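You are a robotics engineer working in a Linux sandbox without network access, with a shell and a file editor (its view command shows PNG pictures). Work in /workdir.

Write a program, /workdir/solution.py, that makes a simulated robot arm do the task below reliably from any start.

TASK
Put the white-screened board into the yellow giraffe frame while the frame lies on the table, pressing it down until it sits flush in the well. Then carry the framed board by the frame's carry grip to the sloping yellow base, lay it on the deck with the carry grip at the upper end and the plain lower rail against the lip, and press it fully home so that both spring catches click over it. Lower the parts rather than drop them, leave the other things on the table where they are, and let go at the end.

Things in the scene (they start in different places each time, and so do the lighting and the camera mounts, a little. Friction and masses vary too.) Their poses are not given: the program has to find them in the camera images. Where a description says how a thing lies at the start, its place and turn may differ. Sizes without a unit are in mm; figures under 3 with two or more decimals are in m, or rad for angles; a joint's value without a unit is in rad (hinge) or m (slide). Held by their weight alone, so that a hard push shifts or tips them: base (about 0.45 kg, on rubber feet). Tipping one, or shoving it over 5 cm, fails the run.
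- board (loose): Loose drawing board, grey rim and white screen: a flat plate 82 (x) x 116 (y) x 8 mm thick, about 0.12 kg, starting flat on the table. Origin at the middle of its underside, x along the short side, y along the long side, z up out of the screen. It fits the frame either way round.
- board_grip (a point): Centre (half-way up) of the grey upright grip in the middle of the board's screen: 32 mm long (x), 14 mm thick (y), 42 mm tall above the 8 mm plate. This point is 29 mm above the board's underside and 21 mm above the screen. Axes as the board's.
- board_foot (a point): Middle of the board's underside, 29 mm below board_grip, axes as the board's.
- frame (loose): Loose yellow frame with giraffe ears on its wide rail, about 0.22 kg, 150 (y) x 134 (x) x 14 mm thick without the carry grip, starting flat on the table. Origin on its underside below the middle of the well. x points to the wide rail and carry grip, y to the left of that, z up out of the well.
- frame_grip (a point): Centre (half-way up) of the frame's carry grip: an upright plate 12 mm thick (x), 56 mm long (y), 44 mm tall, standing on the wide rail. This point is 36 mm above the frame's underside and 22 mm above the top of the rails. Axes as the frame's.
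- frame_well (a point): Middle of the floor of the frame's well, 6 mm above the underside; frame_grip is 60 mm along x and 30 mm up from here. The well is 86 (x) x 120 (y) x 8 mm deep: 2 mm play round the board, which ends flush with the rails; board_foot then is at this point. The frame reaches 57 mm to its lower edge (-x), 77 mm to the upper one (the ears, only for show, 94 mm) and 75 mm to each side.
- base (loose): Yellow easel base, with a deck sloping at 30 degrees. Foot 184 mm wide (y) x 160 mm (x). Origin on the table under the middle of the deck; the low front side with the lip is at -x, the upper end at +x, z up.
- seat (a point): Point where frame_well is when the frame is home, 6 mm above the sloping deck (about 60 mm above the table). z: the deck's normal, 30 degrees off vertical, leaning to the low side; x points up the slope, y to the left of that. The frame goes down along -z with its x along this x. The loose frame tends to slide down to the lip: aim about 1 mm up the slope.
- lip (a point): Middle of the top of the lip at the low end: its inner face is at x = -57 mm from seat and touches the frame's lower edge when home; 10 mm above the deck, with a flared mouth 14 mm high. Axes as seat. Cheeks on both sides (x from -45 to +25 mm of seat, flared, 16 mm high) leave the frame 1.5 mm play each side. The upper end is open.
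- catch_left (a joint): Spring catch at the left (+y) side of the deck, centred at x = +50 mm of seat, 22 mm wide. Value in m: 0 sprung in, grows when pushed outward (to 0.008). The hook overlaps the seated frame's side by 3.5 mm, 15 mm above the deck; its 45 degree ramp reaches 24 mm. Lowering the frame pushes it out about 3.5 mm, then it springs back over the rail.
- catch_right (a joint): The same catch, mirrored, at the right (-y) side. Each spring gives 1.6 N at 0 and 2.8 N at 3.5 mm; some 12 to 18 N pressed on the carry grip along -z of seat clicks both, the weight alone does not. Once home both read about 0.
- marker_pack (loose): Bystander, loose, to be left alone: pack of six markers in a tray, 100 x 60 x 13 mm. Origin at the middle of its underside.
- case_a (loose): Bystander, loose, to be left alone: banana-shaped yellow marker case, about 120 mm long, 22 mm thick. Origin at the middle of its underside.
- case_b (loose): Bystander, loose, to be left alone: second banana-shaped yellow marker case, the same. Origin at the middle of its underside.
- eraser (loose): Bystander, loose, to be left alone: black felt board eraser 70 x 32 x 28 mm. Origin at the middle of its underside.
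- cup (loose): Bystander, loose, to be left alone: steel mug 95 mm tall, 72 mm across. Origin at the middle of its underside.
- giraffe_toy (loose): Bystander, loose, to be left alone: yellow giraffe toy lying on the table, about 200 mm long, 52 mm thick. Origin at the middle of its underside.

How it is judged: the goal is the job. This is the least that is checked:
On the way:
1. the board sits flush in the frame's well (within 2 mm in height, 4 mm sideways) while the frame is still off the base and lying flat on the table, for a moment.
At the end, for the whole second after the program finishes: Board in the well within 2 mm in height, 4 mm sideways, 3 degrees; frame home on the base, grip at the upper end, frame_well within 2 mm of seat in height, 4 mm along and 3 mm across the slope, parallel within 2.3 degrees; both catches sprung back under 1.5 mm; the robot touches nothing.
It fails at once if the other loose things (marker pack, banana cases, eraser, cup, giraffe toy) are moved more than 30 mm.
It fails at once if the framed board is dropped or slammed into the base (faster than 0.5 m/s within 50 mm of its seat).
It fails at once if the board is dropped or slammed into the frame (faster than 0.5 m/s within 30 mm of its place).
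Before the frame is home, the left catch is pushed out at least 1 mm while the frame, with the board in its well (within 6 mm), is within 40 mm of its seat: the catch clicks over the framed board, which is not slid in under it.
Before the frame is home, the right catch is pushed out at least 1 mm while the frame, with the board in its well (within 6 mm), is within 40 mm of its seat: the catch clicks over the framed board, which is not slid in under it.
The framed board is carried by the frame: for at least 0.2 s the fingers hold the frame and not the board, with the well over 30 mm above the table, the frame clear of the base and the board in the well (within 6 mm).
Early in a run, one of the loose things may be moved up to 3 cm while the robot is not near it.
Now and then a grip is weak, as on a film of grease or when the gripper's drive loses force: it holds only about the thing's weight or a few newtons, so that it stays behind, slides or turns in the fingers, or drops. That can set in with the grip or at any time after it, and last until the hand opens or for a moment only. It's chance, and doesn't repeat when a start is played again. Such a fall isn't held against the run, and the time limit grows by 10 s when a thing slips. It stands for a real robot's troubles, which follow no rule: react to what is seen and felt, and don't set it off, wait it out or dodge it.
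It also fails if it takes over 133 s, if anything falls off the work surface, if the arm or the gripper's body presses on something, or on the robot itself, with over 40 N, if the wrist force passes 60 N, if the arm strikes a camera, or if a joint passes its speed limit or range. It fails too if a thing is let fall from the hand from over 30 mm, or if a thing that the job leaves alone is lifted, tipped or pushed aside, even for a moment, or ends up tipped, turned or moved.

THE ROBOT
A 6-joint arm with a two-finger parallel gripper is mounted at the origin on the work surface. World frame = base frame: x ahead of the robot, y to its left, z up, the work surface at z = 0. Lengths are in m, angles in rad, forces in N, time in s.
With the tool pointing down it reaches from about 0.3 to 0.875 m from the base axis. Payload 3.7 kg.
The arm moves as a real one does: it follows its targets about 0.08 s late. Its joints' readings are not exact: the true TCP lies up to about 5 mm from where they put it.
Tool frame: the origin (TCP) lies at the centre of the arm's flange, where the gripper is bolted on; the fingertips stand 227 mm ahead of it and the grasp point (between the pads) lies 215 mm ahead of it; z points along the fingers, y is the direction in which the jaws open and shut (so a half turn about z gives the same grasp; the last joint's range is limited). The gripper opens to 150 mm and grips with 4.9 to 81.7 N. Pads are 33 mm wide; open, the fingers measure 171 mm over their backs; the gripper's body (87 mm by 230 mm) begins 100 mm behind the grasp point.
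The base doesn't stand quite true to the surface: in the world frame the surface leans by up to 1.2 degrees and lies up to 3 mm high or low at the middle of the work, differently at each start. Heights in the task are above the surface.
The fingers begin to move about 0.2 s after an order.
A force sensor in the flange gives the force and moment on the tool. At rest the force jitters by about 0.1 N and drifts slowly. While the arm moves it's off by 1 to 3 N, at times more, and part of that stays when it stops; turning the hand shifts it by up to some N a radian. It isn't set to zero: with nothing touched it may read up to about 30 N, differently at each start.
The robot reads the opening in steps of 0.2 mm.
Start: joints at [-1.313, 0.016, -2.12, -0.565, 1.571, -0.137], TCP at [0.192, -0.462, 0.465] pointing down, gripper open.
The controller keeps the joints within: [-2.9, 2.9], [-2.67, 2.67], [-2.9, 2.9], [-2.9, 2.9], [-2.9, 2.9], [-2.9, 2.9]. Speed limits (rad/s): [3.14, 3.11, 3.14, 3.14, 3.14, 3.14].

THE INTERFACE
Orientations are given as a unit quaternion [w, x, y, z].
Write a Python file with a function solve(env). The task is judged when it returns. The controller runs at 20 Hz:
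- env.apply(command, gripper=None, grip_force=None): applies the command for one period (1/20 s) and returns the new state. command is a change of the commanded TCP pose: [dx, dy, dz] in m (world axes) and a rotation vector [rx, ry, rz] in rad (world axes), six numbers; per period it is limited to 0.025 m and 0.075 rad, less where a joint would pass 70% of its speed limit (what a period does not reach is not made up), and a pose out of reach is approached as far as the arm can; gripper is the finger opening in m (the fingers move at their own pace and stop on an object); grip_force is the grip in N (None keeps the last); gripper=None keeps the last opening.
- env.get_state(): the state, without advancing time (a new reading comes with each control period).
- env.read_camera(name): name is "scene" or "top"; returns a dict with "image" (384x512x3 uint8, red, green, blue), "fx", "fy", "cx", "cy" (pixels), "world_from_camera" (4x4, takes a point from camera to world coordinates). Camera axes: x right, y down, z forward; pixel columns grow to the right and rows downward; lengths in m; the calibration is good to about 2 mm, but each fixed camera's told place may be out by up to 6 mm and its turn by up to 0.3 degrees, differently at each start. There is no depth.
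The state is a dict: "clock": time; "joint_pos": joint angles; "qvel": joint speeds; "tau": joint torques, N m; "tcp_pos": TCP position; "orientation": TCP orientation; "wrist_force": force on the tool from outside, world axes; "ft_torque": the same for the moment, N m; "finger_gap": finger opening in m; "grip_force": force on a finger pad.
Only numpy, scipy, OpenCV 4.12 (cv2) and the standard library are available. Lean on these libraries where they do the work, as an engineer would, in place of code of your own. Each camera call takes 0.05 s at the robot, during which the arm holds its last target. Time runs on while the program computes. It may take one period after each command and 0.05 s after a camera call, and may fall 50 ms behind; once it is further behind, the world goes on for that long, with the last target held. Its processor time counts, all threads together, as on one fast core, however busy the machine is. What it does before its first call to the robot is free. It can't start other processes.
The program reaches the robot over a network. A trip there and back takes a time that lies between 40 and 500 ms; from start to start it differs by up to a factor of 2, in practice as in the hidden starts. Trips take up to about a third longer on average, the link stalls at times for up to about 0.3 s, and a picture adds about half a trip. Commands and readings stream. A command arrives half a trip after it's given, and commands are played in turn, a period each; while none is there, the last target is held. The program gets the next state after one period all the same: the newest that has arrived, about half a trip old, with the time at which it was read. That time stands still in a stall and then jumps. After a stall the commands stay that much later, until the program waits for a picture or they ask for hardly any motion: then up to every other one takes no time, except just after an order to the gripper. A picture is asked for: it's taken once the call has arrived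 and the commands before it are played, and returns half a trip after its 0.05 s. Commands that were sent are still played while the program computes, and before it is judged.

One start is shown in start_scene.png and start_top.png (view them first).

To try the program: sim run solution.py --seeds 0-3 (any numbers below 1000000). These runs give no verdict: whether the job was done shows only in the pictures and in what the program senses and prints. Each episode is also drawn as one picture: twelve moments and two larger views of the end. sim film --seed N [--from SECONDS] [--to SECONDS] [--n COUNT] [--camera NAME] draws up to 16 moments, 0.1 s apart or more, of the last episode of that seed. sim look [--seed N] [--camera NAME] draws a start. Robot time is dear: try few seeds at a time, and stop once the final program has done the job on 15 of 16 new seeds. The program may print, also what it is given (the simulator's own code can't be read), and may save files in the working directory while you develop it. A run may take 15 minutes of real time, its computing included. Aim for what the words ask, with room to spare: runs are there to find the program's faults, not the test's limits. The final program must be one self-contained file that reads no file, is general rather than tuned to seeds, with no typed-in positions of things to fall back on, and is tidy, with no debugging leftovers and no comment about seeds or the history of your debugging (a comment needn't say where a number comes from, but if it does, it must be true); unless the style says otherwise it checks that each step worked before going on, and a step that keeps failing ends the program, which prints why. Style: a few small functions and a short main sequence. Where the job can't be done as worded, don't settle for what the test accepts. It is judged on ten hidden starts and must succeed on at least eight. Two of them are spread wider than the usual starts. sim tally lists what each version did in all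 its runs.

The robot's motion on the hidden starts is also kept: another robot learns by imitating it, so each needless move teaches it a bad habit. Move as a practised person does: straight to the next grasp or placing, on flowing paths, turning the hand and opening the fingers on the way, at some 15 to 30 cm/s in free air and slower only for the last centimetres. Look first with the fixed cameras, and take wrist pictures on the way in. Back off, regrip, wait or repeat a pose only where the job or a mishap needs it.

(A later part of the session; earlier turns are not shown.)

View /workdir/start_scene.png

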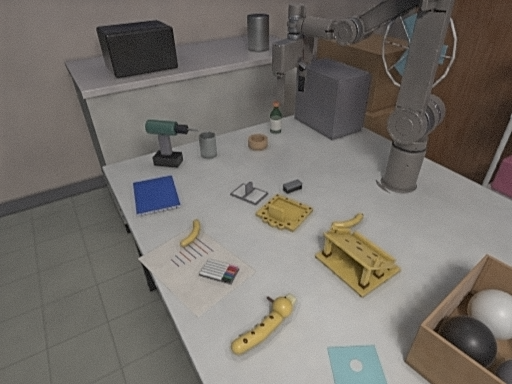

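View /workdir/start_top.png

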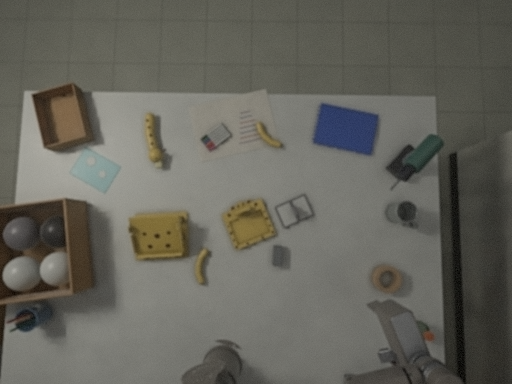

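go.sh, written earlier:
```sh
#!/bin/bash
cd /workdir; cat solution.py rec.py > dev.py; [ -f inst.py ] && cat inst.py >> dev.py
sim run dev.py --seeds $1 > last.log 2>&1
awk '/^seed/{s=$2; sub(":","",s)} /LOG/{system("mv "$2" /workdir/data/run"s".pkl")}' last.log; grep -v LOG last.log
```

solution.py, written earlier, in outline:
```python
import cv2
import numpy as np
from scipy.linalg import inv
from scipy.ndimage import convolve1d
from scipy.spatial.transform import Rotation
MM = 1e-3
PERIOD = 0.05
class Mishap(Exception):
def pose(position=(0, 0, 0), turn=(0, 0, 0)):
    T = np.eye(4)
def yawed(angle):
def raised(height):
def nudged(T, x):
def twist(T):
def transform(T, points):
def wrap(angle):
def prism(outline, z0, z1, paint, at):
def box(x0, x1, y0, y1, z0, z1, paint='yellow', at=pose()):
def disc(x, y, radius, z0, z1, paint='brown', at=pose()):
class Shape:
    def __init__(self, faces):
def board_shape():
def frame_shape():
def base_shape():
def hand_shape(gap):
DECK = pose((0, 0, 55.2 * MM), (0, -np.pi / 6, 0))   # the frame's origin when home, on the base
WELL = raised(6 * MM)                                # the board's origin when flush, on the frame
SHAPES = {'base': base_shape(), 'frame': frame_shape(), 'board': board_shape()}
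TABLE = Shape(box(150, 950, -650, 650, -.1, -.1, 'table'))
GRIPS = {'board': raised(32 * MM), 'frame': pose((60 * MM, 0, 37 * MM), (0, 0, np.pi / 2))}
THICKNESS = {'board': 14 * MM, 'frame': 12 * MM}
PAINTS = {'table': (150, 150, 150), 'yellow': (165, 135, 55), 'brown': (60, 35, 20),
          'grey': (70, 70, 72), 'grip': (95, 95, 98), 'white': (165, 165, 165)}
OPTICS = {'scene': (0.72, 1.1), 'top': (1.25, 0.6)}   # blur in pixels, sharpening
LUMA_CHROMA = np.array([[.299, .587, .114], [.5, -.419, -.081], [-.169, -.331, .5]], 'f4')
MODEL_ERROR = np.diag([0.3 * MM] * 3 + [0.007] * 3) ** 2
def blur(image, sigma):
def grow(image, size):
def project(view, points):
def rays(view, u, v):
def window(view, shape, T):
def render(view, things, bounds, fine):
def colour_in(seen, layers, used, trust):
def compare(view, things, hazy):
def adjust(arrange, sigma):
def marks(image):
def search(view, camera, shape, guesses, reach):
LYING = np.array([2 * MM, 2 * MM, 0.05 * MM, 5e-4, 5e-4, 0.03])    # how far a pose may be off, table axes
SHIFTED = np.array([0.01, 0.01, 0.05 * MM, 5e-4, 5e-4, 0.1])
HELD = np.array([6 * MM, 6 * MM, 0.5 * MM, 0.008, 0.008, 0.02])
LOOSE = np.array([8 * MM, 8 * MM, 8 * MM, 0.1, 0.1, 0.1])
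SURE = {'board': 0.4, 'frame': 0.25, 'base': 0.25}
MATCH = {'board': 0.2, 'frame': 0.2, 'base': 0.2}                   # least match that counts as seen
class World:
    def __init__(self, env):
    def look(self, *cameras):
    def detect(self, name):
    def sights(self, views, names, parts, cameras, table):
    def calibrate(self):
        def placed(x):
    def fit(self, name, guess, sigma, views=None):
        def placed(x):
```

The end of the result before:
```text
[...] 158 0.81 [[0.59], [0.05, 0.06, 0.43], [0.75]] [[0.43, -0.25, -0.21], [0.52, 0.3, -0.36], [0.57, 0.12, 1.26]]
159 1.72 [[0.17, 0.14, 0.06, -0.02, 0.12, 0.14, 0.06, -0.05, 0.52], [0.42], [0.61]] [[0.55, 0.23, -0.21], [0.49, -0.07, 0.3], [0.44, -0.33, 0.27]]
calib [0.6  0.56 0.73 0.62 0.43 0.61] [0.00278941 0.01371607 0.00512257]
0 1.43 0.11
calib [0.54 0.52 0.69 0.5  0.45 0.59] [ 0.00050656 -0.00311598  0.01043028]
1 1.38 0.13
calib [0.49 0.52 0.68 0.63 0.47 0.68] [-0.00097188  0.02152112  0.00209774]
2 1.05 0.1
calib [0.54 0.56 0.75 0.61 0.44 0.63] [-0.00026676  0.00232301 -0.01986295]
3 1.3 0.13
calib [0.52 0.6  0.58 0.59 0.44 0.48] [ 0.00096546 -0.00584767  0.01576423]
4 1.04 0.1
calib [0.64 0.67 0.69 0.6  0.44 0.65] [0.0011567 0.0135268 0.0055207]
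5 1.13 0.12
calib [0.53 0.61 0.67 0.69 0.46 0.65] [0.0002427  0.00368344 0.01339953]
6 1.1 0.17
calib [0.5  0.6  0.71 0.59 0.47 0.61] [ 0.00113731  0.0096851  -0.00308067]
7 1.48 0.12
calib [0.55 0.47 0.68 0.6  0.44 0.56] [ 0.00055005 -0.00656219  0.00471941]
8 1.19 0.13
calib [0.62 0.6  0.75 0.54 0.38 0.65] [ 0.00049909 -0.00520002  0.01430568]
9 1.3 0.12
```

```bash
cd /workdir; cat > t8.py <<'E'
import solution as S,pickle,time,numpy as np,cv2
d=pickle.load(open('data/s5.pkl','rb'));out=[]
for i,n,g in ((130,'board',(.42,.25,.47)),(133,'frame',(.58,.22,1.48))):
    im=cv2.imread(f'pics/look_{i-87}.png')
    w=S.World.__new__(S.World);v=dict(d['top'][0],image=im[...,::-1],name='top');v['marks']=S.marks(v['image'])
    w.views=[v];w.cameras={'top':v['world_from_camera']};w.table=S.pose((.55,0,0));w.parts={};w.hand=[]
    for a in (-.2,-.1,0,.1,.2):
        mf,T=S.search(v,w.cameras['top'],S.SHAPES[n],[S.pose((g[0],g[1],0),(0,0,g[2]+a))],.03)
        m,T2=w.fit(n,T,S.SHIFTED);print(i,round(mf,2),S.twist(T).round(3),round(m,2),S.twist(T2).round(3))
    u,vv=S.project(v,S.transform(S.inv(w.cameras['top'])@T,[(0,0,0)]))[0].astype(int)
    out.append(np.hstack([cv2.resize(x[vv-40:vv+40,u-40:u+40],(480,480),interpolation=cv2.INTER_CUBIC) for x in (im,(np.dstack([v['marks'],v['marks'][...,1]])*255).astype('u1'))]))
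cv2.imwrite('z.png',np.vstack(out))
E
python3 t8.py
```

View /workdir/z.png

```text
130 0.68 [0.43  0.247 0.    0.    0.    0.27 ] 0.15 [ 0.423  0.249 -0.     0.     0.     0.467]
130 0.64 [0.427 0.25  0.    0.    0.    0.37 ] 0.15 [ 0.423  0.249 -0.     0.     0.     0.474]
130 0.61 [0.423 0.247 0.    0.    0.    0.47 ] 0.15 [ 0.423  0.249 -0.     0.     0.     0.478]
130 0.71 [0.42  0.247 0.    0.    0.    0.57 ] 0.15 [ 0.423  0.249 -0.     0.     0.     0.478]
130 0.81 [0.42  0.247 0.    0.    0.    0.67 ] 0.15 [ 0.423  0.249 -0.     0.     0.     0.48 ]
133 0.52 [0.583 0.217 0.    0.    0.    1.28 ] 0.27 [ 0.58   0.221 -0.    -0.     0.     1.482]
133 0.47 [0.58  0.216 0.    0.    0.    1.38 ] 0.27 [ 0.58   0.221 -0.    -0.     0.     1.483]
133 0.44 [0.58 0.22 0.   0.   0.   1.48] 0.27 [ 0.58   0.221 -0.    -0.     0.     1.483]
133 0.47 [0.584 0.22  0.    0.    0.    1.58 ] 0.26 [ 0.58   0.221 -0.    -0.     0.     1.484]
133 0.5 [0.584 0.22  0.    0.    0.    1.68 ] 0.26 [ 0.58   0.221 -0.    -0.     0.     1.485]
```

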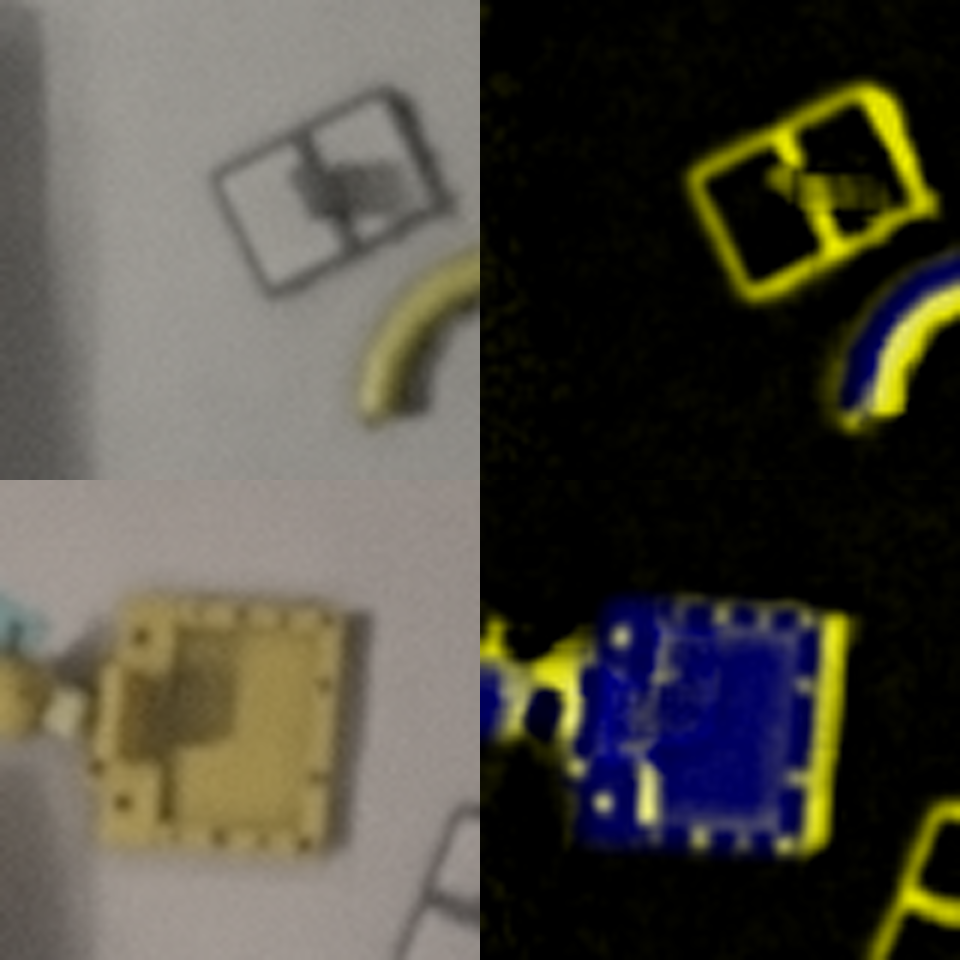

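```bash
cd /workdir; sed -i '/self.dbg/d; /^    dbg = \[\]/d' solution.py; ./go.sh 0; ls pics | grep -v look
```

```text
seed 0: ran (36.02 s, 3.38 s of it while the program computed)
  peaks (forces smoothed over 0.04 s; joint_speed as a share of its limit): {'wrist_N': 18.95, 'joint_speed': 0.45}
  printed:
    2.8 #0 calib [0.6  0.56 0.73 0.62 0.43 0.61] [0.0028 0.0137 0.0051]
    5.7 #39 track base [0.6] [-0.  -0.1  0.   0.  -0.  -1.3]
    5.7 #39 track frame [0.57] [-0.1  0.1  0.   0.   0.   0.3]
    5.8 #39 track board [0.72] [-0.1 -0.5 -0.  -0.  -0.   3.8]
    10.1 #108 track board [0.59 0.58] [  0.4  -3.8  -0.    4.4 -12.7   5.3]
    10.2 #108 track frame [0.5  0.49] [ 0.   0.3 -0.   0.  -0.  -2.9]
    10.2 #108 track board [0.59] [-0.1 -0.1 -0.   2.8 -6.4 -0.3]
    16.7 #239 press 0.012600000000000024 0.010078442431995023 [-5.1481 -0.1432 15.0427]
    17.8 #241 track frame [0.56 0.57] [ 0.  -0.6 -0.1  0.4  2.2 -2. ]
    17.9 #241 track board [0.67 0.  ] [ -0.8  -0.3   0.8 -15.1  27.9 -19.5]
    18.0 #241 track base [0.6] [-0.  -0.1  0.   0.  -0.   0.3]
    18.0 #241 in well [ -0.8   0.3   0.9 -15.5  25.7 -17.5]
    24.1 #342 track board [0.69 0.01] [  1.3   1.6  -0.8   8.7 -17.1  26.3]
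    24.3 #342 track frame [0.68 0.07] [ 1.7  1.4 -0.9  4.8 -0.6 -3.5]
    24.4 #342 track base [0.49] [-0.3  0.5  0.   0.  -0.  -1.7]
    24.5 #342 track board [ 0.74 -0.03] [-0.5  0.1  0.3  0.5 -7.3  2.4]
    24.8 #342 track frame [0.68 0.06] [ 0.1  0.  -0.   2.7 -0.6 -0.6]
    24.8 #342 in well [ -1.8   0.5   7.3 -13.6   2.8  15.3]
    31.6 #479 press 0.014400000000000034 0.011323714000031244 [-10.7995   1.4603  19.1829]
    34.0 #507 track board [0.23 0.02] [ -6.   -7.2   3.2 -28.1 -51.7 -69.8]
    34.3 #507 track frame [0.16 0.14] [ 4.5  6.8 -2.7 -2.6 -4.8 -7.8]
    34.5 #507 track base [0.44] [ 3.2 -0.2 -0.   0.  -0.   0.5]
    34.5 #507 home [-2.8  0.2  1.6 -0.3  0.  -0.4]
seed 0 drawn, picture: /workdir/pics/film_11_0.png
1 run
film_11_0.png
part_0_1.png
```

View /workdir/pics/film_11_0.png

```bash
cd /workdir; cat > an.py <<'E'
import pickle,sys,numpy as np,cv2
from scipy.spatial.transform import Rotation as R
np.set_printoptions(suppress=True,linewidth=200,precision=2)
L=pickle.load(open(f'data/run{sys.argv[1]}.pkl','rb'))
st=L['steps'];cmd=np.cumsum([s[0][:3] for s in st],0)+st[0][2]['tcp_pos']
if len(sys.argv)>2:
  for rg in sys.argv[2:]:
    a,b,c=map(int,rg.split(':'))
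    for i in range(a,min(b,len(st)),c):
        s=st[i][2];M=R.from_quat(np.roll(st[a][2]['orientation'],-1)).as_matrix()
        print(i,'%.2f'%s['clock'],(cmd[i]-cmd[a])@M*1e3,(s['tcp_pos']-cmd[a])@M*1e3,'F',(s['wrist_force']-st[a][2]['wrist_force'])@M,'T',(s['ft_torque']-st[a][2]['ft_torque'])@M,'%.1f %.1f'%(s['finger_gap']*1e3,s['grip_force']),st[i][1] or '')
    print()
ims=[v['image'][90:350,150:450,::-1] for k,n,v in L['pics']]
while len(ims)%3: ims.append(ims[0]*0)
cv2.imwrite('z.png',cv2.resize(np.vstack([np.hstack(ims[i:i+3]) for i in range(0,len(ims),3)]),None,fx=2.2,fy=2.2,interpolation=cv2.INTER_CUBIC))
E
python3 an.py 0 39:110:3 108:242:3 342:500:3
```

View /workdir/z.png

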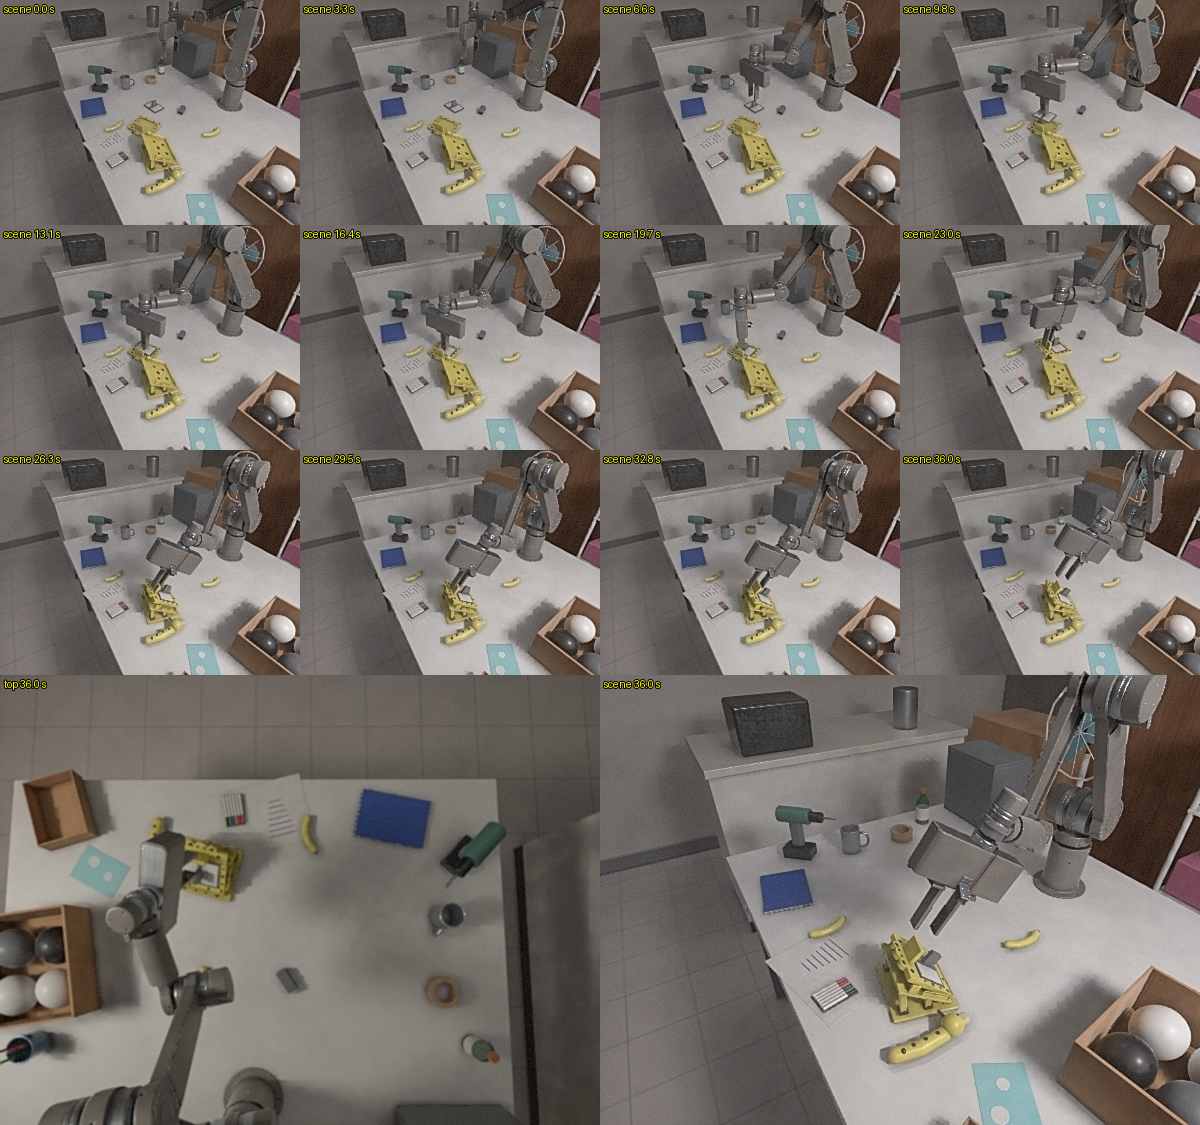

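```text
39 5.80 [0. 0. 0.] [-0.12  0.23 -1.12] F [0. 0. 0.] T [0. 0. 0.] 44.1 0.0 
42 5.94 [-0.   0.2  5.3] [-0.09  0.26 -1.11] F [0.13 0.12 0.05] T [-0.01  0.02 -0.  ] 44.1 0.0 
45 6.10 [-0.01  0.8  21.86] [-0.06  0.29 -0.85] F [ 0.21 -0.37 -0.11] T [0.   0.02 0.01] 44.1 0.0 
48 6.24 [-0.03  1.25 39.29] [-0.05  0.29 -0.75] F [ 0.12 -0.37  0.19] T [-0.02  0.03 -0.  ] 44.1 0.0 
51 6.40 [-0.05  1.31 51.67] [-0.02  0.33 -0.65] F [0.13 0.01 0.01] T [-0.    0.01  0.01] 44.1 0.0 
54 6.54 [-0.06  1.31 58.62] [0.43 0.79 1.06] F [-0.23  0.22 -1.2 ] T [-0.02  0.03 -0.  ] 44.1 0.0 
57 6.70 [-0.06  1.3  59.85] [ 0.39  1.2  15.56] F [ 1.35  0.01 -1.12] T [-0.    0.04  0.01] 44.1 0.0 
60 6.83 [-0.06  1.3  59.85] [ 0.16  1.55 33.4 ] F [ 0.27  0.37 -0.05] T [-0.03  0.03  0.02] 44.1 0.0 
63 6.99 [-0.06  1.3  59.85] [ 0.06  1.72 48.83] F [ 0.18  0.13 -0.2 ] T [-0.01  0.01  0.02] 44.1 0.0 
66 7.15 [-0.06  1.3  59.85] [-0.07  1.71 57.62] F [-0.01 -0.23 -0.84] T [-0.    0.01  0.01] 44.1 0.0 
69 7.29 [-0.06  1.3  59.85] [-0.09  1.71 59.39] F [ 0.33 -0.34 -0.07] T [0.01 0.03 0.01] 44.1 0.0 
72 7.45 [-0.06  1.3  59.85] [-0.07  1.73 59.25] F [ 0.55  0.22 -0.47] T [-0.02  0.04  0.02] 41.1 0.0 
75 7.56 [-0.06  1.3  59.85] [-0.08  1.72 59.26] F [ 0.53  0.14 -0.34] T [-0.01  0.03  0.01] 24.8 0.0 
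78 7.75 [-0.06  1.3  59.59] [-0.12  1.66 59.27] F [ 0.23 -0.21 -1.31] T [ 0.19 -0.06 -0.02] 14.0 30.0 
81 7.89 [-0.07  1.17 50.05] [-0.12  1.66 59.27] F [ 0.41 -0.1  -1.47] T [ 0.19 -0.06 -0.  ] 14.0 30.0 
84 8.05 [ 0.78  0.17 20.15] [-0.12  1.66 59.28] F [ 0.45 -0.37 -1.33] T [ 0.18 -0.05 -0.  ] 14.0 30.0 
87 8.20 [12.52 -8.07 -5.92] [-0.12  1.66 59.27] F [ 0.57 -0.22 -1.37] T [ 0.21 -0.03  0.01] 14.0 30.0 
90 8.35 [ 41.08 -27.29 -12.  ] [-0.12  1.65 59.21] F [ 0.56 -0.15  0.2 ] T [ 0.13  0.05 -0.  ] 14.0 30.0 
93 8.50 [ 74.66 -49.79 -12.04] [-0.71  0.96 54.56] F [ 0.61 -0.37  2.99] T [0.02 0.03 0.01] 14.0 30.0 
96 8.65 [108.31 -72.34 -12.  ] [-0.26  0.16 28.94] F [-0.79  1.75  2.52] T [-0.04 -0.04  0.  ] 14.0 30.0 
99 8.77 [140.87 -94.16 -11.95] [ 5.34 -3.42  2.06] F [-0.01  1.35  0.48] T [-0.12 -0.11  0.01] 14.0 30.0 
102 8.92 [ 161.52 -108.    -11.92] [ 27.41 -18.14 -14.13] F [-1.5   1.03 -0.03] T [-0.07 -0.08  0.01] 14.0 30.0 
105 9.09 [ 165.68 -110.79  -11.91] [ 65.77 -44.31 -14.22] F [-1.09  0.99  0.79] T [-0.02 -0.   -0.01] 14.0 30.0 
108 10.23 [ 165.72 -110.84  -11.8 ] [ 165.65 -110.65  -12.47] F [-0.89  2.16  0.8 ] T [-0.08  0.   -0.  ] 14.0 30.0 

108 10.23 [0. 0. 0.] [-0.12  0.16 -0.67] F [0. 0. 0.] T [0. 0. 0.] 14.0 30.0 
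111 10.40 [ 0.69 -0.85  4.19] [-0.11  0.24 -0.66] F [ 0.05 -0.11 -0.  ] T [ 0.01 -0.   -0.  ] 14.0 30.0 
114 10.57 [ 2.84 -3.49 17.55] [-0.13  0.29 -0.62] F [-0.08 -0.05  0.07] T [0.   0.   0.01] 14.0 30.0 
117 10.72 [ 4.61 -5.71 32.03] [-0.13  0.3  -0.61] F [ 0.15 -0.14 -0.1 ] T [-0.01  0.    0.01] 14.0 30.0 
120 10.86 [ 4.86 -6.16 42.25] [-0.12  0.31 -0.41] F [ 0.18 -0.22 -0.37] T [0.02 0.01 0.  ] 14.0 30.0 
123 11.01 [ 4.69 -6.11 50.43] [0.53 0.4  2.76] F [ 0.66 -0.11 -0.21] T [-0.03  0.03  0.01] 14.0 30.0 
126 11.13 [ 4.61 -6.08 54.48] [ 2.12 -1.86 13.45] F [ 0.25 -0.36  0.25] T [0.03 0.05 0.01] 14.0 30.0 
129 11.30 [ 4.6  -6.07 54.96] [ 4.21 -4.96 29.  ] F [ 0.11 -0.76 -0.08] T [ 0.07  0.06 -0.01] 14.0 30.0 
132 11.46 [ 4.6  -6.07 54.96] [ 4.82 -6.02 40.94] F [ 1.11 -0.16  0.86] T [0.03 0.06 0.  ] 14.0 30.0 
135 11.62 [ 4.6  -6.07 54.96] [ 4.76 -5.93 48.67] F [ 0.38 -0.86 -0.11] T [0.04 0.06 0.  ] 14.0 30.0 
138 11.73 [ 4.6  -6.07 54.96] [ 4.62 -5.98 53.19] F [1.26 0.01 0.32] T [0.02 0.06 0.03] 14.0 30.0 
141 11.89 [ 4.6  -6.07 55.26] [ 4.62 -5.96 54.49] F [1.4  0.01 0.33] T [-0.    0.08  0.02] 14.0 30.0 
144 12.06 [ 4.59 -6.07 55.7 ] [ 4.63 -5.95 54.46] F [ 1.47 -0.35  0.26] T [0.04 0.07 0.01] 14.0 30.0 
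147 12.20 [ 4.58 -6.07 56.15] [ 4.63 -5.95 54.46] F [ 1.38 -0.36  0.24] T [0.02 0.08 0.02] 14.0 30.0 
150 12.37 [ 4.57 -6.06 56.6 ] [ 4.63 -5.95 54.46] F [ 1.42 -0.29  0.27] T [0.03 0.09 0.02] 14.0 30.0 
153 12.51 [ 4.56 -6.06 57.05] [ 4.66 -5.92 54.3 ] F [ 1.7  -0.56  0.31] T [0.02 0.07 0.01] 14.0 30.0 
156 12.64 [ 4.55 -6.06 57.5 ] [ 4.65 -5.93 54.62] F [ 1.43 -0.55  0.05] T [0.04 0.11 0.01] 14.0 30.0 
159 12.82 [ 4.54 -6.05 57.95] [ 4.6  -5.96 55.5 ] F [ 1.57 -0.63  0.46] T [0.03 0.09 0.01] 14.0 30.0 
162 12.96 [ 4.53 -6.05 58.4 ] [ 4.6  -5.95 55.87] F [ 1.56 -0.29 -0.1 ] T [0.02 0.1  0.02] 14.0 30.0 
165 13.11 [ 4.52 -6.05 58.85] [ 4.59 -5.95 56.37] F [ 1.61 -0.51  0.08] T [0.04 0.08 0.03] 14.0 30.0 
168 13.27 [ 4.51 -6.04 59.3 ] [ 4.58 -5.95 56.87] F [ 1.09 -0.45  0.14] T [0.02 0.08 0.03] 14.0 30.0 
171 13.42 [ 4.5  -6.04 59.75] [ 4.57 -5.95 57.32] F [ 0.75 -0.71 -0.08] T [ 0.03  0.07 -0.  ] 14.0 30.0 
174 13.57 [ 4.49 -6.04 60.2 ] [ 4.56 -5.95 57.77] F [ 0.43 -0.98 -0.02] T [ 0.05  0.05 -0.  ] 14.0 30.0 
177 13.72 [ 4.48 -6.03 60.65] [ 4.5  -5.87 58.22] F [ 0.59 -0.61  0.15] T [0.03 0.07 0.02] 14.0 30.0 
180 13.83 [ 4.48 -6.03 61.1 ] [ 4.46 -5.82 58.57] F [ 0.49 -0.6   0.1 ] T [0.02 0.05 0.  ] 14.0 30.0 
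183 14.02 [ 4.47 -6.03 61.55] [ 4.45 -5.82 59.12] F [ 0.67 -0.94 -0.2 ] T [0.03 0.07 0.02] 14.0 30.0 
186 14.14 [ 4.46 -6.03 62.  ] [ 4.44 -5.81 59.49] F [ 0.76 -1.06  0.23] T [0.06 0.05 0.02] 14.0 30.0 
189 14.31 [ 4.45 -6.02 62.45] [ 4.43 -5.81 59.99] F [ 0.54 -1.02 -0.18] T [0.04 0.06 0.03] 14.0 30.0 
192 14.47 [ 4.44 -6.02 62.9 ] [ 4.42 -5.81 60.47] F [ 0.53 -0.62 -0.2 ] T [0.02 0.05 0.01] 14.0 30.0 
195 14.59 [ 4.43 -6.02 63.35] [ 4.42 -5.81 60.84] F [ 0.49 -0.85  0.21] T [ 0.02  0.05 -0.01] 14.0 30.0 
198 14.76 [ 4.42 -6.01 63.8 ] [ 4.41 -5.81 61.34] F [ 0.53 -0.65  0.31] T [0.04 0.07 0.  ] 14.0 30.0 
201 14.90 [ 4.41 -6.01 64.25] [ 4.4  -5.81 61.77] F [ 0.39 -0.54  0.11] T [0.02 0.03 0.03] 14.0 30.0 
204 15.06 [ 4.4  -6.01 64.7 ] [ 4.39 -5.81 62.24] F [ 0.63 -0.94  0.11] T [0.04 0.06 0.01] 14.0 30.0 
207 15.22 [ 4.39 -6.   65.15] [ 4.38 -5.81 62.72] F [ 0.37 -0.6  -0.04] T [0.02 0.04 0.02] 14.0 30.0 
210 15.34 [ 4.38 -6.   65.6 ] [ 4.38 -5.81 63.09] F [ 0.24 -0.59  0.07] T [0.02 0.06 0.03] 14.0 30.0 
213 15.48 [ 4.37 -6.   66.05] [ 4.37 -5.81 63.52] F [ 0.   -0.78 -0.06] T [ 0.05  0.03 -0.  ] 14.0 30.0 
216 15.66 [ 4.36 -5.99 66.5 ] [ 4.36 -5.8  64.04] F [ 0.76 -0.23  0.5 ] T [0.02 0.05 0.  ] 14.0 30.0 
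219 15.80 [ 4.36 -5.99 66.95] [ 4.4  -5.77 64.27] F [ 0.34 -0.87 -1.64] T [ 0.2   0.03 -0.01] 14.0 30.0 
222 15.96 [ 4.35 -5.99 67.4 ] [ 4.46 -5.71 64.41] F [-0.35 -1.28 -4.55] T [ 0.4  -0.05 -0.05] 14.0 30.0 
225 16.11 [ 4.34 -5.99 67.55] [ 4.49 -5.63 64.6 ] F [-1.08 -1.47 -7.39] T [ 0.57 -0.13 -0.09] 14.0 30.0 
228 16.27 [ 4.34 -5.99 67.55] [ 4.51 -5.53 64.76] F [-2.   -1.66 -9.95] T [ 0.76 -0.26 -0.14] 14.0 30.1 
231 16.39 [ 4.34 -5.99 67.55] [ 4.52 -5.46 64.88] F [ -3.76  -2.59 -12.23] T [ 0.98 -0.61 -0.23] 14.0 30.2 
234 16.57 [ 4.34 -5.99 67.55] [ 4.59 -5.4  65.  ] F [ -3.11  -2.97 -13.93] T [ 1.09 -0.54 -0.22] 14.0 30.2 
237 16.72 [ 4.34 -5.99 67.55] [ 4.63 -5.37 65.03] F [ -3.53  -3.27 -14.74] T [ 1.12 -0.56 -0.24] 14.0 30.3 
240 17.71 [ 4.34 -5.99 67.55] [ 4.22 -5.69 67.15] F [ 0.08 -1.13 -0.59] T [ 0.03  0.04 -0.  ] 41.2 0.0 

342 24.82 [0. 0. 0.] [ 0.42 -0.4  -0.38] F [0. 0. 0.] T [0. 0. 0.] 11.9 40.0 
345 24.95 [-0.15  0.06  2.12] [ 0.42 -0.4  -0.38] F [ 0.18 -0.13  0.15] T [-0.01  0.   -0.01] 11.9 40.0 
348 25.13 [-0.62  0.28  8.99] [ 0.42 -0.4  -0.38] F [-0.03  0.02 -0.  ] T [-0.    0.   -0.01] 11.9 40.0 
351 25.27 [-1.2   0.53 17.38] [ 0.42 -0.4  -0.38] F [0.17 0.06 0.11] T [-0.  0. -0.] 11.9 40.0 
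354 25.43 [-1.53  0.68 22.12] [ 0.41 -0.4  -0.38] F [ 0.02 -0.03 -0.31] T [ 0.    0.01 -0.01] 11.9 40.0 
357 25.54 [-1.58  0.7  22.87] [ 0.31 -0.45  0.08] F [ 0.12  0.08 -0.76] T [ 0.01  0.01 -0.02] 11.9 40.0 
360 25.72 [-1.58  0.7  22.87] [-0.18 -0.35  5.56] F [-0.5   0.54 -2.07] T [ 0.04 -0.02  0.  ] 11.9 40.0 
363 25.88 [-1.58  0.7  22.87] [-0.84  0.18 15.1 ] F [-0.33  0.46 -0.79] T [ 0.   -0.02  0.01] 11.9 40.0 
366 26.03 [-1.58  0.7  22.87] [-1.27  0.56 21.77] F [-0.54 -0.42 -0.97] T [ 0.04 -0.05 -0.  ] 11.9 40.0 
369 26.17 [-1.58  0.7  23.17] [-1.37  0.47 22.75] F [-0.34 -0.06 -1.  ] T [ 0.02 -0.02 -0.  ] 11.9 40.0 
372 26.32 [-1.58  0.7  23.62] [-1.37  0.43 22.69] F [-0.14  0.13 -0.95] T [ 0.   -0.03 -0.  ] 11.9 40.0 
375 26.48 [-1.58  0.7  24.07] [-1.37  0.43 22.69] F [-0.16  0.01 -0.87] T [ 0.01 -0.01 -0.  ] 11.9 40.0 
378 26.59 [-1.57  0.7  24.52] [-1.37  0.43 22.69] F [ 0.07  0.09 -0.93] T [ 0.02 -0.01  0.  ] 11.9 40.0 
381 26.75 [-1.57  0.7  24.97] [-1.37  0.41 22.68] F [-0.06  0.02 -0.73] T [ 0.02 -0.04  0.01] 11.9 40.0 
384 26.92 [-1.57  0.71 25.42] [-1.45  0.09 22.43] F [ 0.13  0.16 -0.72] T [ 0.   -0.03  0.01] 11.9 40.0 
387 26.92 [-1.56  0.71 25.87] [-1.45  0.09 22.43] F [ 0.13  0.16 -0.72] T [ 0.   -0.03  0.01] 11.9 40.0 
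390 27.23 [-1.56  0.71 26.32] [-1.36  0.29 23.95] F [-0.57  0.27 -0.24] T [-0.01 -0.05 -0.01] 11.9 40.0 
393 27.37 [-1.56  0.71 26.77] [-1.36  0.34 24.27] F [-0.41 -0.05  0.08] T [-0.01 -0.03 -0.  ] 11.9 40.0 
396 27.52 [-1.55  0.71 27.22] [-1.38  0.33 24.36] F [-0.56 -0.04 -0.27] T [ 0.01 -0.05  0.01] 11.9 40.0 
399 27.67 [-1.55  0.71 27.67] [-1.38  0.34 24.87] F [-0.44  0.39 -0.41] T [-0.01 -0.04 -0.  ] 11.9 40.0 
402 27.82 [-1.55  0.71 28.12] [-1.35  0.35 25.36] F [-0.34  0.24 -0.42] T [-0.01 -0.03 -0.  ] 11.9 40.0 
405 27.97 [-1.54  0.71 28.57] [-1.36  0.35 25.79] F [-0.07  0.74 -0.58] T [-0.01 -0.04  0.01] 11.9 40.0 
408 28.13 [-1.54  0.71 29.02] [-1.36  0.35 26.29] F [-0.56  0.55 -0.94] T [ 0.   -0.04 -0.  ] 11.9 40.0 
411 28.23 [-1.54  0.71 29.47] [-1.36  0.35 26.59] F [-0.27  0.61 -0.48] T [-0.01 -0.04  0.01] 11.9 40.0 
414 28.42 [-1.54  0.71 29.92] [-1.36  0.35 27.14] F [-0.52  0.42 -1.07] T [ 0.02 -0.03 -0.01] 11.9 40.0 
417 28.42 [-1.53  0.71 30.37] [-1.36  0.35 27.14] F [-0.52  0.42 -1.07] T [ 0.02 -0.03 -0.01] 11.9 40.0 
420 28.68 [-1.53  0.71 30.82] [-1.36  0.35 27.93] F [-0.71  0.1  -0.46] T [ 0.02 -0.06 -0.01] 11.9 40.0 
423 28.87 [-1.53  0.71 31.27] [-1.33  0.32 28.43] F [-0.41  0.32 -1.75] T [-0.07  0.04 -0.01] 11.9 40.0 
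426 29.00 [-1.52  0.71 31.72] [-1.28  0.28 28.67] F [ 0.55  0.12 -2.63] T [-0.09  0.15 -0.02] 11.9 40.0 
429 29.18 [-1.52  0.71 32.17] [-1.27  0.23 29.07] F [ 1.38  0.63 -3.86] T [-0.08  0.22 -0.04] 11.9 40.0 
432 29.33 [-1.52  0.71 32.62] [-1.3   0.2  29.52] F [ 1.37  0.13 -4.7 ] T [-0.07  0.18 -0.05] 11.9 40.0 
435 29.48 [-1.51  0.71 33.07] [-1.39  0.21 29.89] F [ 0.92  0.08 -5.58] T [-0.09  0.15 -0.03] 11.9 40.0 
438 29.62 [-1.51  0.71 33.52] [-1.48  0.21 30.21] F [ 0.47  0.79 -6.91] T [-0.1   0.08 -0.02] 11.9 40.0 
441 29.76 [-1.51  0.71 33.97] [-1.54  0.22 30.58] F [-0.05  0.24 -8.01] T [-0.09  0.06 -0.01] 11.9 40.0 
444 29.92 [-1.51  0.71 34.42] [-1.43  0.21 31.16] F [-0.36  0.33 -8.6 ] T [-0.03  0.04 -0.02] 11.9 40.0 
447 30.07 [-1.5   0.71 34.87] [-1.38  0.23 31.71] F [-0.05 -0.23 -9.25] T [-0.03  0.04 -0.03] 11.9 40.0 
450 30.15 [-1.5   0.71 35.32] [-1.39  0.23 31.91] F [  0.13   0.17 -10.91] T [-0.12 -0.07  0.01] 11.9 40.0 
453 30.36 [-1.5   0.71 35.77] [-1.52  0.21 32.27] F [  0.21   0.86 -13.08] T [-0.34 -0.23 -0.04] 11.9 40.0 
456 30.51 [-1.49  0.71 36.22] [-1.61  0.19 32.51] F [  0.04   0.75 -13.96] T [-0.31 -0.34 -0.08] 11.9 40.0 
459 30.68 [-1.49  0.72 36.67] [-1.62  0.02 32.8 ] F [  0.23   0.24 -14.98] T [-0.25 -0.33 -0.05] 11.9 40.0 
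462 30.82 [-1.49  0.72 37.12] [-1.65 -0.08 33.03] F [  0.31   0.13 -16.41] T [-0.22 -0.34 -0.03] 11.9 40.0 
465 30.96 [-1.49  0.72 37.27] [-1.67 -0.19 33.25] F [  0.69   0.   -17.89] T [-0.22 -0.29 -0.03] 11.9 40.0 
468 31.12 [-1.49  0.72 37.27] [-1.68 -0.34 33.49] F [  0.68  -0.17 -19.1 ] T [-0.2  -0.25 -0.01] 11.9 40.0 
471 31.27 [-1.49  0.72 37.27] [-1.7  -0.46 33.71] F [  0.44  -0.24 -19.64] T [-0.2  -0.24  0.02] 11.9 40.0 
474 31.41 [-1.49  0.72 37.27] [-1.73 -0.57 33.91] F [  0.47  -0.41 -21.13] T [-0.16 -0.22  0.01] 11.9 40.0 
477 31.53 [-1.49  0.72 37.27] [-1.75 -0.68 34.09] F [  0.6   -0.46 -22.07] T [-0.16 -0.18  0.01] 11.9 40.0 
480 31.73 [-1.49  0.72 37.27] [-1.78 -0.82 34.34] F [  0.85  -0.39 -23.26] T [-0.12 -0.16 -0.01] 11.9 40.0 
483 31.88 [-1.49  0.72 37.27] [-1.79 -0.84 34.35] F [  0.67  -0.41 -23.22] T [-0.12 -0.15 -0.03] 11.9 40.0 
486 31.98 [-1.49  0.72 37.27] [-1.79 -0.84 34.35] F [  0.67  -0.54 -23.37] T [-0.12 -0.17  0.01] 11.9 40.0 
489 32.18 [-1.49  0.72 37.27] [-1.79 -0.84 34.35] F [  0.82  -0.61 -23.32] T [-0.11 -0.16  0.  ] 11.9 40.0 
492 32.30 [-1.51  0.71 34.01] [-1.79 -0.84 34.35] F [  0.79  -0.69 -23.33] T [-0.12 -0.14 -0.02] 11.9 40.0 
495 32.48 [-1.63  0.7  16.2 ] [-1.47 -0.11 36.46] F [-0.5   0.06 -6.11] T [-0.06 -0.05  0.03] 28.3 1.0 
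498 32.62 [ -1.82   0.67 -12.54] [-1.22 -0.   36.97] F [ 0.11 -1.92 -4.07] T [ 0.39 -0.03  0.  ] 43.0 0.0
```

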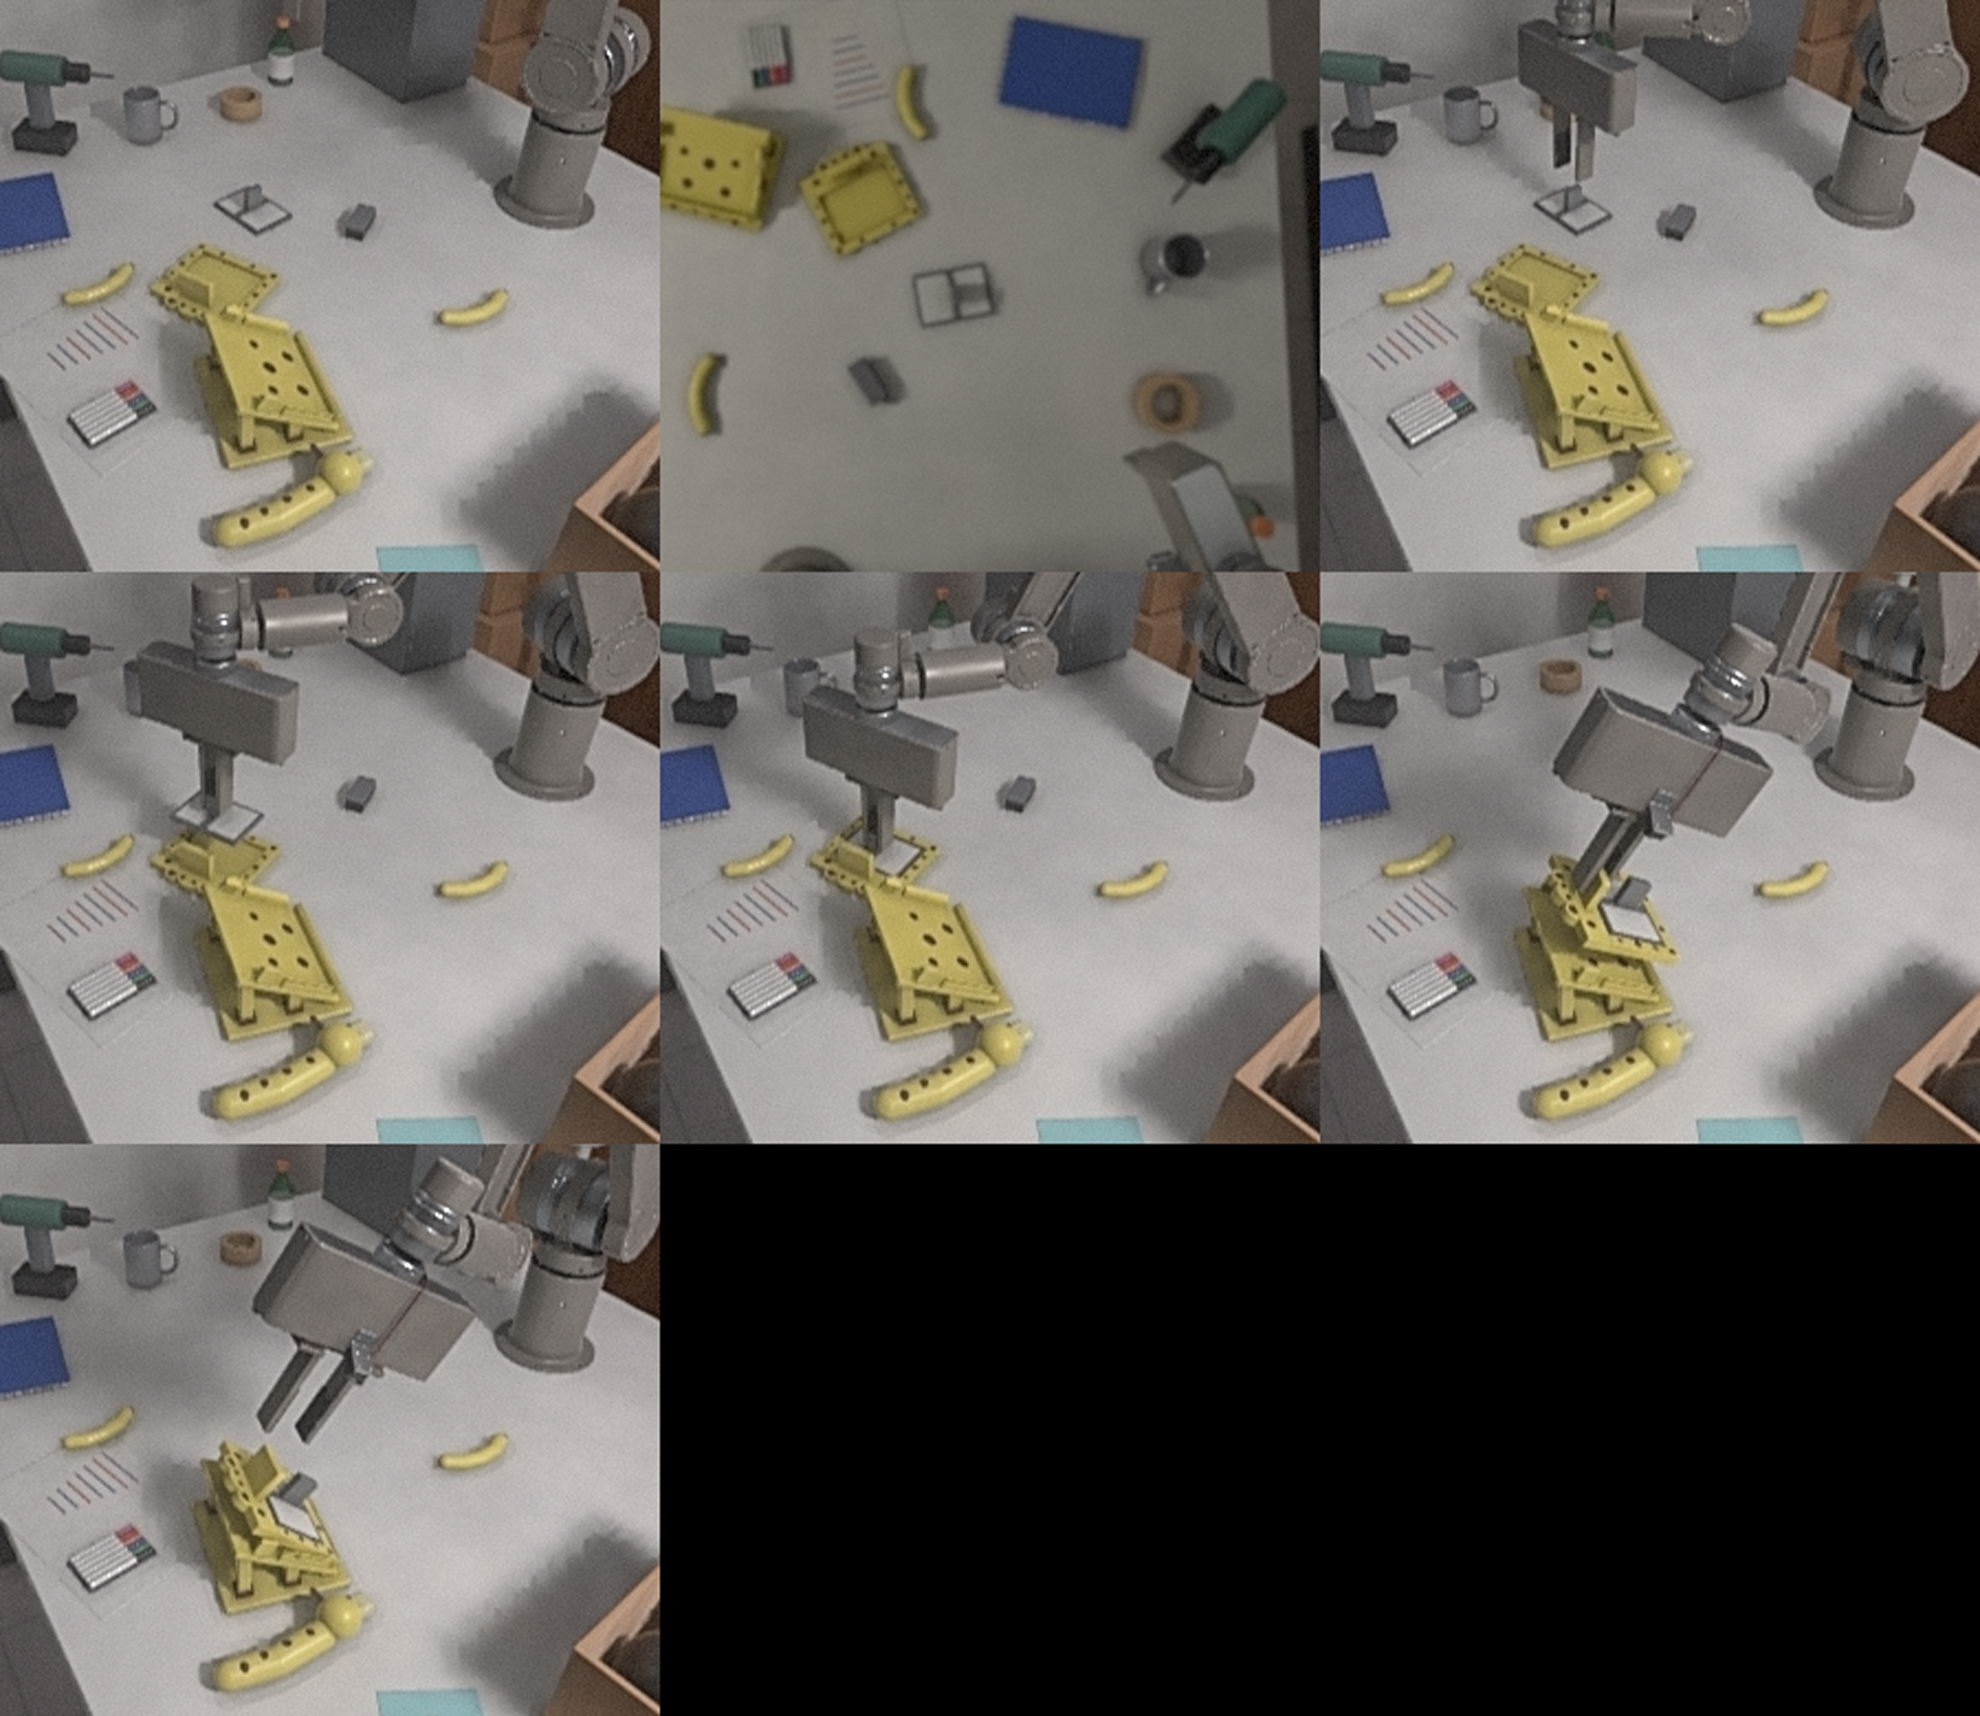

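```bash
cd /workdir; sim film --seed 0 --from 28 --to 33 --n 4; python3 - <<'E'
import cv2,glob,os,numpy as np,pickle
f=max(glob.glob('pics/part*'),key=os.path.getmtime);a=cv2.imread(f);print(a.shape)
t=[a[r*450+230:r*450+380,c*600+250:c*600+400] for r in (0,1) for c in (0,1)]
L=pickle.load(open('data/run0.pkl','rb'))
p=[L['pics'][k][2]['image'][205:333,210:338,::-1] for k in (4,5,6)]
p.append(cv2.absdiff(p[0],p[2])*2)
cv2.imwrite('z.png',np.vstack([np.hstack([cv2.resize(x,(500,500),interpolation=cv2.INTER_CUBIC) for x in r]) for r in (t,p)]))
E
```

View /workdir/z.png

```text
picture: /workdir/pics/part_1_0.png
(900, 1200, 3)
```

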